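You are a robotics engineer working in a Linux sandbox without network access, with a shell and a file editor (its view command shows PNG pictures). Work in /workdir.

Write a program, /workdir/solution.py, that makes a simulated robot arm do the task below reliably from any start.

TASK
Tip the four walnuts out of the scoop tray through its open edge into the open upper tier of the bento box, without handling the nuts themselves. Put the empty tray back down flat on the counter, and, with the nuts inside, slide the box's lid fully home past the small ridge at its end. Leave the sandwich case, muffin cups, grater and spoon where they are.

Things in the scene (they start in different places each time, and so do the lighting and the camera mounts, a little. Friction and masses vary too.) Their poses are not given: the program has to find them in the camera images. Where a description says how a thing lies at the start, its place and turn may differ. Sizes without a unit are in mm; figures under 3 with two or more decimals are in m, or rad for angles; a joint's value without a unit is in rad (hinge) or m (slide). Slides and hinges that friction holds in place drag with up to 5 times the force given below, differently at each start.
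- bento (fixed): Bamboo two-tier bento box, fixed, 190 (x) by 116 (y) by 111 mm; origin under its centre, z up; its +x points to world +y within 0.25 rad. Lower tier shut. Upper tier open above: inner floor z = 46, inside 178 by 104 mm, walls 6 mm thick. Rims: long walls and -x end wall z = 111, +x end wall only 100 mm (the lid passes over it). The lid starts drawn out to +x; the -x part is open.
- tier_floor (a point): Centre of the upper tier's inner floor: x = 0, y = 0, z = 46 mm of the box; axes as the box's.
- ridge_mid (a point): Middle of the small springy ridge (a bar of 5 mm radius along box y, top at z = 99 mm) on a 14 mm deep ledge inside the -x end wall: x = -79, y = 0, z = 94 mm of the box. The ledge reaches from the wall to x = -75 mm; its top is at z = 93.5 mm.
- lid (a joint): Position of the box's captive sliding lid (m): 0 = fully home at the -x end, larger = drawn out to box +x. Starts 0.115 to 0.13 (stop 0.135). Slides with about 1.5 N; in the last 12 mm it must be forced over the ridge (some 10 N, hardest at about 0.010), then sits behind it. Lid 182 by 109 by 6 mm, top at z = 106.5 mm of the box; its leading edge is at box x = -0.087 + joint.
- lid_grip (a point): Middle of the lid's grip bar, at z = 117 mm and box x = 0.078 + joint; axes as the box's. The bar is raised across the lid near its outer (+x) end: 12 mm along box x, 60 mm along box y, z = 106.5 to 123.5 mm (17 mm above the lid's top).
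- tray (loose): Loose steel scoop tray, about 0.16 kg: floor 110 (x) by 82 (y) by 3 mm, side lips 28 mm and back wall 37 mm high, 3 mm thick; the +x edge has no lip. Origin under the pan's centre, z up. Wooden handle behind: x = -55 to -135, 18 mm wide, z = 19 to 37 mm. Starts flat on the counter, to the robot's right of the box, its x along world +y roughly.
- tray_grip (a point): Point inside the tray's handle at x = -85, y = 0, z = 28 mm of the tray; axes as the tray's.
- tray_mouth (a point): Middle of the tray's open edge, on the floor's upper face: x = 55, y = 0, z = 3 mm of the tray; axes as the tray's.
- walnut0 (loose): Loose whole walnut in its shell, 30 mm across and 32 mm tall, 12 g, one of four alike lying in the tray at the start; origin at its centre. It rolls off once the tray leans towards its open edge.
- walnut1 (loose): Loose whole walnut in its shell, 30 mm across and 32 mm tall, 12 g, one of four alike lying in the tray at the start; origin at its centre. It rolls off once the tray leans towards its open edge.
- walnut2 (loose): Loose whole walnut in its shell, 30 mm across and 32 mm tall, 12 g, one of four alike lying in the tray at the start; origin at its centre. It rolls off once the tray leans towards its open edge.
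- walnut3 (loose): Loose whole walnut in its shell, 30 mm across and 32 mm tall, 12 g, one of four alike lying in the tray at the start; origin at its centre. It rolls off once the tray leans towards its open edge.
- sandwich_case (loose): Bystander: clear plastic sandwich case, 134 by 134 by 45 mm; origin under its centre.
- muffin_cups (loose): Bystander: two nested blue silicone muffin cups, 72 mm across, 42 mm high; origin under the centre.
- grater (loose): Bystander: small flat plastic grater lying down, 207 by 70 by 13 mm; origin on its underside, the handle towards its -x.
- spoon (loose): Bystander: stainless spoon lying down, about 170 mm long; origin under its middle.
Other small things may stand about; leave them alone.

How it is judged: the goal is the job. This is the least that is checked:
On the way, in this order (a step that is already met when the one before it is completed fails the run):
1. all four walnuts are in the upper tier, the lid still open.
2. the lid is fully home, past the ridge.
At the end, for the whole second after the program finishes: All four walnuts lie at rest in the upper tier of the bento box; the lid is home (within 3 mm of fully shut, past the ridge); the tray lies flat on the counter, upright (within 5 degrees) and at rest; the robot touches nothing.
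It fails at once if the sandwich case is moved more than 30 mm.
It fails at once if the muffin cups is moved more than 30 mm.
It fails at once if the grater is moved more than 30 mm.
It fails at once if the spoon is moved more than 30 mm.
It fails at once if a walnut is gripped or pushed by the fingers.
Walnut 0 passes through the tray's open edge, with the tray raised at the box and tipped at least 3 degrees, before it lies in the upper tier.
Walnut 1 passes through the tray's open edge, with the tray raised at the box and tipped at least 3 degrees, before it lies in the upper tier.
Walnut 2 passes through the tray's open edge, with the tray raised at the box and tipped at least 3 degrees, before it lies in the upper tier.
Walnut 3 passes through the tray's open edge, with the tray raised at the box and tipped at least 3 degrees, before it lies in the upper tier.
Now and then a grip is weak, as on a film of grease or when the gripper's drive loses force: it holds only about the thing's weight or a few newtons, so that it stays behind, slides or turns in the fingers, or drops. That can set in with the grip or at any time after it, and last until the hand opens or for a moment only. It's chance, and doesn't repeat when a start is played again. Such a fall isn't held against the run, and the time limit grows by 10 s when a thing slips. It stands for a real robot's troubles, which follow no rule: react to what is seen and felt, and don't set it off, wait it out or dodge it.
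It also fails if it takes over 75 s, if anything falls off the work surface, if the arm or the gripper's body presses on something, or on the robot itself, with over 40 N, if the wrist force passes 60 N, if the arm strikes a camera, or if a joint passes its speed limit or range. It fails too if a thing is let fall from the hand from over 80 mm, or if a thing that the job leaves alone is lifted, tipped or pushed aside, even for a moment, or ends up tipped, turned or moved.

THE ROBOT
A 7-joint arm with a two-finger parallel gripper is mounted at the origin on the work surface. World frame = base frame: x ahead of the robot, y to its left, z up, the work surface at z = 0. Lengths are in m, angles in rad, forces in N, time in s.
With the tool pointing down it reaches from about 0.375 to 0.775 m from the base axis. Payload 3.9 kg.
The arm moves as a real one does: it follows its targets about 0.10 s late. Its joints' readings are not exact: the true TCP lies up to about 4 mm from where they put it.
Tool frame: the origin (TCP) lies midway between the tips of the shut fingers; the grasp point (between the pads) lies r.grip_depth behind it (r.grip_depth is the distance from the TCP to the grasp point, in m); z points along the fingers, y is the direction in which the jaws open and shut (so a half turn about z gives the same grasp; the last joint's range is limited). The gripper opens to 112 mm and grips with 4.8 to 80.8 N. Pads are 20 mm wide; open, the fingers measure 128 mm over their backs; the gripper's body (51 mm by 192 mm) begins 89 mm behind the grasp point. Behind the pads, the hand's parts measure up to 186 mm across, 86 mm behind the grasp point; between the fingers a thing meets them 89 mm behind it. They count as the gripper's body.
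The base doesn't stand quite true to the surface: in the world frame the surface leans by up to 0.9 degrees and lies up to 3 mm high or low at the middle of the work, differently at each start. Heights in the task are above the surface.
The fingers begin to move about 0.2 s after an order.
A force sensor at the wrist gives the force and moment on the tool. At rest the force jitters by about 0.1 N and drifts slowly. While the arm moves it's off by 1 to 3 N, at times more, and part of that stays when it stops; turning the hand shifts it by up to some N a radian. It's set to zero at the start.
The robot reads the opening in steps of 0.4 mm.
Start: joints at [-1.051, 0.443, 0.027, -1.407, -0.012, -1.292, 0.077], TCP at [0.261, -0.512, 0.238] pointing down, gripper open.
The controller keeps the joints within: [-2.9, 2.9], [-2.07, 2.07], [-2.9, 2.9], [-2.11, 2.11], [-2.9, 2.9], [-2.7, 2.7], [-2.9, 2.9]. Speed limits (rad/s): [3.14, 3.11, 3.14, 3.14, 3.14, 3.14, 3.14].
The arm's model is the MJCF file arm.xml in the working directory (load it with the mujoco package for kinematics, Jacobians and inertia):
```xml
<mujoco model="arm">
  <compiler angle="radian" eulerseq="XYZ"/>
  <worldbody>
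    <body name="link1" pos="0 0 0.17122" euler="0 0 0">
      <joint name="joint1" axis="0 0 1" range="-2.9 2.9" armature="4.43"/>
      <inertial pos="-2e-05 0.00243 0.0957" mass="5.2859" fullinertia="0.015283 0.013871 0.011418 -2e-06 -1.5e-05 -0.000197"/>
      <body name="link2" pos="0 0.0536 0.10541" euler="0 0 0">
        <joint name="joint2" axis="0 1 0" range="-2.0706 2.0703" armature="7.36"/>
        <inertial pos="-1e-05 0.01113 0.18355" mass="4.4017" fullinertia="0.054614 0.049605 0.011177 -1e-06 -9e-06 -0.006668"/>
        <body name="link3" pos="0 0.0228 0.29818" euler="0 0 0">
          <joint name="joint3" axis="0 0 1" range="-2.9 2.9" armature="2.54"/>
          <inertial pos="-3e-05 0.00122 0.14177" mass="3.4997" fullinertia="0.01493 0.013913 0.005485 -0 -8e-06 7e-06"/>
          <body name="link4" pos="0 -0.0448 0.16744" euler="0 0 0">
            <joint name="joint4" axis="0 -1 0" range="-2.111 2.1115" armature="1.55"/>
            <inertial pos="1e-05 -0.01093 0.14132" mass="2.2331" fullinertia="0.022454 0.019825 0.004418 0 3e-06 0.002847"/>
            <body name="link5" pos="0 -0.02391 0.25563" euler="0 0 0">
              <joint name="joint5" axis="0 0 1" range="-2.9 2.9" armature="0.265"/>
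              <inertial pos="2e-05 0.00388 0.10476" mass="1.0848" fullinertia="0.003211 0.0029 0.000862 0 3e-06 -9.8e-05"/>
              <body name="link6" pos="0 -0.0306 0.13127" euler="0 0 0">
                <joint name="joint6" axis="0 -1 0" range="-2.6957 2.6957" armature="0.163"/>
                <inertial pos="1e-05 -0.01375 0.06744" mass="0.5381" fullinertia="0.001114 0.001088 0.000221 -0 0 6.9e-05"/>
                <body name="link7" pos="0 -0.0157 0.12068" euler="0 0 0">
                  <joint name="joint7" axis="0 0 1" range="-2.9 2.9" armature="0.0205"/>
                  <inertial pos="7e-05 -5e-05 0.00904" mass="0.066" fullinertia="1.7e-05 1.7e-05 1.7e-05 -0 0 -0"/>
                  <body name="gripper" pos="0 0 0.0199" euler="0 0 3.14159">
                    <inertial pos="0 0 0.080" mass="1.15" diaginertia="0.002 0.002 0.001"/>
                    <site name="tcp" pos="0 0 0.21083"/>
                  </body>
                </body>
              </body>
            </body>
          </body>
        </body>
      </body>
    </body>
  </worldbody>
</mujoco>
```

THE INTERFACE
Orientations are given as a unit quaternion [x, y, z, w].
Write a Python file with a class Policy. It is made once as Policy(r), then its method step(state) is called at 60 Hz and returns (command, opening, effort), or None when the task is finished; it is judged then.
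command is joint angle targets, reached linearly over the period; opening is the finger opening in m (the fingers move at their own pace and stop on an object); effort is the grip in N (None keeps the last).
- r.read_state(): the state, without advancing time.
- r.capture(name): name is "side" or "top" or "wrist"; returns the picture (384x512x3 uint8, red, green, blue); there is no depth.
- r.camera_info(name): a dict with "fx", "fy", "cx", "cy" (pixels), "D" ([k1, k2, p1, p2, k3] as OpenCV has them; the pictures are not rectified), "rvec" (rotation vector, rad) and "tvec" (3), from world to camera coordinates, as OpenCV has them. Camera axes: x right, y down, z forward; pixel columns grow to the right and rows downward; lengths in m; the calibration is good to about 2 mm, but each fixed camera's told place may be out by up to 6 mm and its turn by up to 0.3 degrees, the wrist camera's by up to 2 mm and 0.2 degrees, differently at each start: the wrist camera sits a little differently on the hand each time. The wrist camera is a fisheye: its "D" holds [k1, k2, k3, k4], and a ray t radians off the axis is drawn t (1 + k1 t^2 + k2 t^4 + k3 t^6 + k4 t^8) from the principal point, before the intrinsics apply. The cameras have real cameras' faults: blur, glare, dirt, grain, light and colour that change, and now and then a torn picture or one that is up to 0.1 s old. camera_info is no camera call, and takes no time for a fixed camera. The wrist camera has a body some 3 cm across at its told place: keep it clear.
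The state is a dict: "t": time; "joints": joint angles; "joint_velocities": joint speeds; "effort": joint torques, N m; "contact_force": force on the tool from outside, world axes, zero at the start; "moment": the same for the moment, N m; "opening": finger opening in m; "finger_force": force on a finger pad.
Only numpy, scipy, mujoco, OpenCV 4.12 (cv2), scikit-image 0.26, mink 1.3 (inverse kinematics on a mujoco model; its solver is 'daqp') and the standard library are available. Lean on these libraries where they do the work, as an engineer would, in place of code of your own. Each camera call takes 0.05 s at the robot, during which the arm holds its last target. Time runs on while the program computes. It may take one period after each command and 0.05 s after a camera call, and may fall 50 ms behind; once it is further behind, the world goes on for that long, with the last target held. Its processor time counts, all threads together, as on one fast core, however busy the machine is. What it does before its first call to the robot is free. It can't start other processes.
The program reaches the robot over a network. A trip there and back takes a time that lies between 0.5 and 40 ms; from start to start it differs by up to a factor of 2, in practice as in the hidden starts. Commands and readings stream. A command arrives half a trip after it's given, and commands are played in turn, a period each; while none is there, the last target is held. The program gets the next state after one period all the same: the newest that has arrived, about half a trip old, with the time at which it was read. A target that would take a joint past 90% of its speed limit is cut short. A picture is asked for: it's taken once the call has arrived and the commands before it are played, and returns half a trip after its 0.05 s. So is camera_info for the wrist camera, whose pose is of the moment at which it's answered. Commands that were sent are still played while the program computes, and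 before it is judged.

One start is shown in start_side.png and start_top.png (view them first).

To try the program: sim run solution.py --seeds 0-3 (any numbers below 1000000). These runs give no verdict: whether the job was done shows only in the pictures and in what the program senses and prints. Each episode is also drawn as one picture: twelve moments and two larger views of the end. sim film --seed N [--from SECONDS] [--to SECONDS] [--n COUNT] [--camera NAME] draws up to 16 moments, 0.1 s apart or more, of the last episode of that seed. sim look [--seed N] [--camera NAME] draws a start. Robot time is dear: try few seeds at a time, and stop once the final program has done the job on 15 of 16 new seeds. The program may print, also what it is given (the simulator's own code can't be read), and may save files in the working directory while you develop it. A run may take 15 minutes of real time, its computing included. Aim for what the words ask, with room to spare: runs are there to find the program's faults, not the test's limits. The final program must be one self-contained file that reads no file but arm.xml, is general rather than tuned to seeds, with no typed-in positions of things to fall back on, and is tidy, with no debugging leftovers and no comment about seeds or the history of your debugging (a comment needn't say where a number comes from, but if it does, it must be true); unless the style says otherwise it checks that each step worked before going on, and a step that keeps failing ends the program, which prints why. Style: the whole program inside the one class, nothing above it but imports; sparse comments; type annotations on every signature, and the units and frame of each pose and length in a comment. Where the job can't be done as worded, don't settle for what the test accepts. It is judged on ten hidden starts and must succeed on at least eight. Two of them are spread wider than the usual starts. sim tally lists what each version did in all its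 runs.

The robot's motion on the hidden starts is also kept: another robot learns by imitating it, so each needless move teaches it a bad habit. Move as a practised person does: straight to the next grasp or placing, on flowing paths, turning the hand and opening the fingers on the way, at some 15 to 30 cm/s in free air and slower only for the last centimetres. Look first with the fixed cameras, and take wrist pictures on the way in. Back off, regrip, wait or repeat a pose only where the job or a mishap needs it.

View /workdir/start_side.png

View /workdir/start_top.png

```bash
cd /workdir; ls -la; sim --help; sim run --help; sim look --help; sim film --help; nproc; python -V
```

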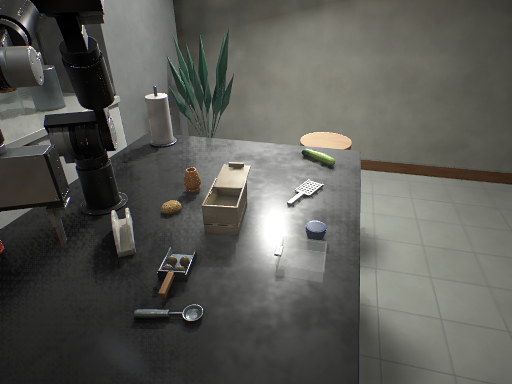

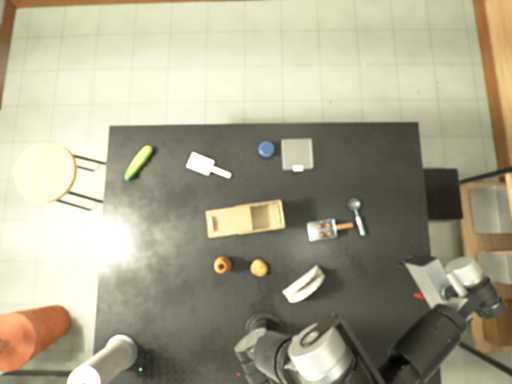

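```text
total 444
drwxr-xr-x  3 agent agent   4096 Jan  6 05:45 .
drwxr-xr-x 23 root  root    4096 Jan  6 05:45 ..
-rw-r--r--  1 agent agent   2406 Jan  1  1970 arm.xml
drwxr-xr-x  2 agent agent   4096 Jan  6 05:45 pics
-rw-r--r--  1 agent agent 215921 Jan  1  1970 start_side.png
-rw-r--r--  1 agent agent 220491 Jan  1  1970 start_top.png
usage: sim [-h] {run,look,film,tally} ...

positional arguments:
  {run,look,film,tally}

options:
  -h, --help            show this help message and exit
usage: sim run [-h] [--seeds SEEDS] [--film] program

positional arguments:
  program

options:
  -h, --help     show this help message and exit
  --seeds SEEDS
  --film
usage: sim look [-h] [--seed SEED] [--camera CAMERA]

options:
  -h, --help       show this help message and exit
  --seed SEED
  --camera CAMERA
usage: sim film [-h] [--seed SEED] [--from START] [--to STOP] [--n N]
                [--camera CAMERA]

options:
  -h, --help       show this help message and exit
  --seed SEED
  --from START
  --to STOP
  --n N
  --camera CAMERA
4
Python 3.13.15
```

```bash
cd /workdir; for s in 1 2 3; do sim look --seed $s; done; sim look --seed 1 --camera wrist; ls pics; sim tally
```

```text
picture: /workdir/pics/look_1.png
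picture: /workdir/pics/look_2.png
picture: /workdir/pics/look_3.png
picture: /workdir/pics/look_4.png
look_1.png
look_2.png
look_3.png
look_4.png
no runs yet
```

View /workdir/pics/look_1.png

View /workdir/pics/look_2.png

View /workdir/pics/look_4.png

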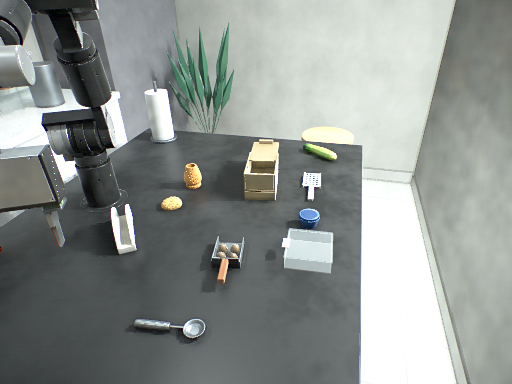

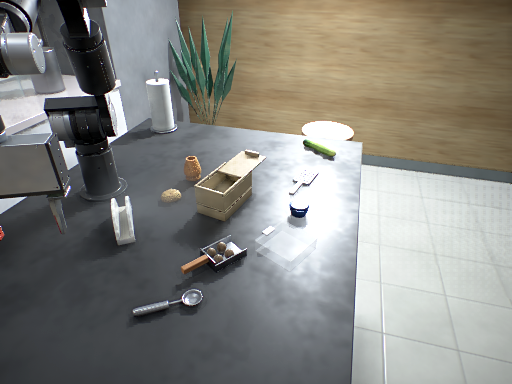

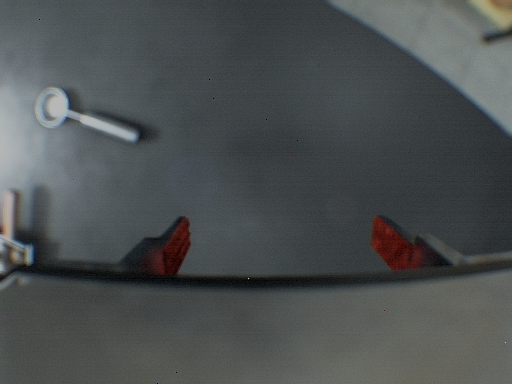

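```bash
cd /workdir; mkdir -p data; cat > grab.py <<'E'
import numpy as np, pickle, time, os
class Policy:
    def __init__(s,r):
        s.r=r
    def step(s,st):
        r=s.r; d={'st':st,'gd':r.grip_depth}
        for n in ['side','top','wrist']:
            d[n]=[r.capture(n) for _ in range(2)]; d[n+'_i']=r.camera_info(n)
        k=time.time_ns()
        pickle.dump(d,open(f'/workdir/data/g_{k}.pkl','wb'))
        print(k, r.read_state()['t'])
        return None
E
time sim run grab.py --seeds 0-15; ls data
```

```text
seed 0: ran (1.71 s)
  peaks (forces smoothed over 0.04 s; joint_speed as a share of its limit): {'wrist_N': 0.03, 'joint_speed': 0.0}
  printed:
    1799216107112154281 0.4
seed 1: ran (1.74 s)
  peaks (forces smoothed over 0.04 s; joint_speed as a share of its limit): {'wrist_N': 0.01, 'joint_speed': 0.0}
  printed:
    1799216106446371141 0.4333
seed 2: ran (1.68 s)
  peaks (forces smoothed over 0.04 s; joint_speed as a share of its limit): {'wrist_N': 0.04, 'joint_speed': 0.0}
  printed:
    1799216106567244734 0.3833
seed 3: ran (1.71 s)
  peaks (forces smoothed over 0.04 s; joint_speed as a share of its limit): {'wrist_N': 0.15, 'joint_speed': 0.0}
  printed:
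    1799216106307126787 0.4
seed 4: ran (1.68 s)
  peaks (forces smoothed over 0.04 s; joint_speed as a share of its limit): {'wrist_N': 0.15, 'joint_speed': 0.0}
  printed:
    1799216111965987470 0.3833
seed 5: ran (1.68 s)
  peaks (forces smoothed over 0.04 s; joint_speed as a share of its limit): {'wrist_N': 0.02, 'joint_speed': 0.0}
  printed:
    1799216112075524418 0.3833
seed 6: ran (1.67 s)
  peaks (forces smoothed over 0.04 s; joint_speed as a share of its limit): {'wrist_N': 0.02, 'joint_speed': 0.0}
  printed:
    1799216112443530242 0.375
seed 7: ran (1.71 s)
  peaks (forces smoothed over 0.04 s; joint_speed as a share of its limit): {'wrist_N': 0.02, 'joint_speed': 0.0}
  printed:
    1799216112454806841 0.4
seed 8: ran (1.7 s)
  peaks (forces smoothed over 0.04 s; joint_speed as a share of its limit): {'wrist_N': 0.02, 'joint_speed': 0.0}
  printed:
    1799216117321801803 0.3917
seed 9: ran (1.7 s)
  peaks (forces smoothed over 0.04 s; joint_speed as a share of its limit): {'wrist_N': 0.02, 'joint_speed': 0.0}
  printed:
    1799216118019380520 0.3917
seed 10: ran (1.69 s)
  peaks (forces smoothed over 0.04 s; joint_speed as a share of its limit): {'wrist_N': 0.16, 'joint_speed': 0.0}
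  printed:
    1799216117903036835 0.3833
seed 11: ran (1.71 s)
  peaks (forces smoothed over 0.04 s; joint_speed as a share of its limit): {'wrist_N': 0.02, 'joint_speed': 0.0}
  printed:
    1799216117776599814 0.4
seed 12: ran (1.71 s)
  peaks (forces smoothed over 0.04 s; joint_speed as a share of its limit): {'wrist_N': 0.02, 'joint_speed': 0.0}
  printed:
    1799216122586814623 0.4
seed 13: ran (1.74 s)
  peaks (forces smoothed over 0.04 s; joint_speed as a share of its limit): {'wrist_N': 0.03, 'joint_speed': 0.0}
  printed:
    1799216123101903215 0.4333
seed 14: ran (1.72 s)
  peaks (forces smoothed over 0.04 s; joint_speed as a share of its limit): {'wrist_N': 0.02, 'joint_speed': 0.0}
  printed:
    1799216123588421519 0.4167
seed 15: ran (1.72 s)
  peaks (forces smoothed over 0.04 s; joint_speed as a share of its limit): {'wrist_N': 0.01, 'joint_speed': 0.0}
  printed:
    1799216123452710320 0.4167
16 run
g_1799216106307126787.pkl
g_1799216106446371141.pkl
g_1799216106567244734.pkl
g_1799216107112154281.pkl
g_1799216111965987470.pkl
g_1799216112075524418.pkl
g_1799216112443530242.pkl
g_1799216112454806841.pkl
g_1799216117321801803.pkl
g_1799216117776599814.pkl
g_1799216117903036835.pkl
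g_1799216118019380520.pkl
g_1799216122586814623.pkl
g_1799216123101903215.pkl
g_1799216123452710320.pkl
g_1799216123588421519.pkl

real	0m22.330s
user	0m0.031s
sys	0m0.004s
```

```bash
cd /workdir/data; i=0; for k in 1799216107112154281 1799216106446371141 1799216106567244734 1799216106307126787 1799216111965987470 1799216112075524418 1799216112443530242 1799216112454806841 1799216117321801803 1799216118019380520 1799216117903036835 1799216117776599814 1799216122586814623 1799216123101903215 1799216123588421519 1799216123452710320; do mv g_$k.pkl s$i.pkl; i=$((i+1)); done; cd ..
cat > v1.py <<'E'
import pickle,numpy as np,cv2
np.set_printoptions(precision=4,suppress=True)
D=[pickle.load(open(f'data/s{i}.pkl','rb')) for i in range(16)]
for d in D[:2]:
    print(d['st'],d['gd'])
    for n in ['side','top','wrist']:
        c=d[n+'_i'];print(n,c);R=cv2.Rodrigues(np.array(c['rvec']))[0];print(-R.T@c['tvec'],R.T)
def ortho(d,n,z):
    c=d[n+'_i'];xs=np.arange(.85,.2,-.002);ys=np.arange(.5,-.5,-.002)
    X,Y=np.meshgrid(xs,ys,indexing='ij');P=np.stack([X,Y,X*0+z],-1).reshape(-1,3)
    K=np.array([[c['fx'],0,c['cx']],[0,c['fy'],c['cy']],[0,0,1]])
    uv=cv2.projectPoints(P,np.array(c['rvec']),np.array(c['tvec']),K,np.array(c['D']))[0].reshape(*X.shape,2).astype('f4')
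    return cv2.remap(d[n][0],uv,None,cv2.INTER_CUBIC)
T=[ortho(d,'top',.03) for d in D]
cv2.imwrite('a.png',np.vstack([np.hstack(T[i:i+4]) for i in range(0,16,4)])[...,::-1])
T=[cv2.resize(d['side'][0][120:330,110:360],None,fx=2,fy=2,interpolation=cv2.INTER_CUBIC) for d in D]
cv2.imwrite('b.png',np.vstack([np.hstack(T[i:i+4]) for i in range(0,16,4)])[...,::-1])
E
python v1.py
```

View /workdir/a.png

View /workdir/b.png

```text
{'t': 0.0, 'joints': array([-1.0511,  0.4435,  0.0275, -1.408 , -0.0121, -1.2916,  0.077 ]), 'joint_velocities': array([-0.0035, -0.0014, -0.003 ,  0.0003,  0.0011,  0.0052,  0.0008]), 'effort': array([ -0.1804, -40.7703,  -1.4993,  13.0469,  -0.736 ,   0.0159,
         0.0153]), 'contact_force': array([0., 0., 0.]), 'moment': array([-0.0022, -0.0014, -0.0033]), 'finger_force': 0.0, 'opening': 0.112125} 0.0115
side {'fx': 342.836, 'fy': 342.836, 'cx': 256.38, 'cy': 193.136, 'D': array([0., 0., 0., 0., 0.]), 'rvec': array([ 2.0731,  0.2969, -0.1571]), 'tvec': array([-0.5829,  0.0029,  1.3168])}
[ 0.867  -0.9396  0.6627] [[ 0.9615  0.1455 -0.2331]
 [ 0.2745 -0.4749  0.8361]
 [ 0.0109 -0.8679 -0.4966]]
top {'fx': 267.2, 'fy': 267.2, 'cx': 259.84285714285716, 'cy': 192.64285714285714, 'D': array([-0.0207,  0.    ,  0.    ,  0.    ,  0.    ]), 'rvec': array([ 2.1293, -2.146 ,  0.1604]), 'tvec': array([0.0142, 0.6083, 1.144 ])}
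[0.4236 0.0031 1.2246] [[-0.0073 -0.9879  0.1551]
 [-1.      0.0082  0.0053]
 [-0.0065 -0.1551 -0.9879]]
wrist {'fx': 335.44000000000005, 'fy': 335.20000000000005, 'cx': 255.5, 'cy': 191.5, 'D': array([-0.012,  0.   ,  0.   ,  0.   ]), 'rvec': array([-0.7168,  2.9882,  0.3308]), 'tvec': array([0.0182, 0.5328, 0.5589])}
[ 0.3073 -0.5641  0.4289] [[-0.8912 -0.4427 -0.0987]
 [-0.4536  0.8696  0.195 ]
 [-0.0005  0.2186 -0.9758]]
{'t': 0.0, 'joints': array([-1.0511,  0.4435,  0.0275, -1.408 , -0.0121, -1.2916,  0.077 ]), 'joint_velocities': array([-0.0031, -0.0002,  0.0036,  0.0032,  0.0021,  0.0022,  0.0014]), 'effort': array([  0.3326, -32.7178,  -1.2751,  13.0548,  -0.6787,   0.0162,
         0.0151]), 'contact_force': array([0., 0., 0.]), 'moment': array([ 0.0032, -0.0074,  0.0022]), 'finger_force': 0.0, 'opening': 0.112125} 0.0115
side {'fx': 342.836, 'fy': 342.836, 'cx': 256.38, 'cy': 193.136, 'D': array([0., 0., 0., 0., 0.]), 'rvec': array([ 2.1009,  0.2523, -0.1939]), 'tvec': array([-0.5839,  0.0301,  1.3154])}
[ 0.8749 -0.9191  0.6797] [[ 0.9658  0.1016 -0.2387]
 [ 0.2568 -0.5046  0.8243]
 [-0.0367 -0.8574 -0.5134]]
top {'fx': 267.2, 'fy': 267.2, 'cx': 259.84285714285716, 'cy': 192.64285714285714, 'D': array([-0.0207,  0.    ,  0.    ,  0.    ,  0.    ]), 'rvec': array([ 2.1198, -2.1631,  0.1619]), 'tvec': array([0.037 , 0.6046, 1.1668])}
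[0.4212 0.025  1.2451] [[-0.02   -0.9882  0.1517]
 [-0.9998  0.0202 -0.0001]
 [-0.0029 -0.1517 -0.9884]]
wrist {'fx': 335.44000000000005, 'fy': 335.20000000000005, 'cx': 255.5, 'cy': 191.5, 'D': array([-0.012,  0.   ,  0.   ,  0.   ]), 'rvec': array([-0.7168,  2.9882,  0.3308]), 'tvec': array([0.0182, 0.5328, 0.5589])}
[ 0.3073 -0.5641  0.4289] [[-0.8912 -0.4427 -0.0987]
 [-0.4536  0.8696  0.195 ]
 [-0.0005  0.2186 -0.9758]]
```

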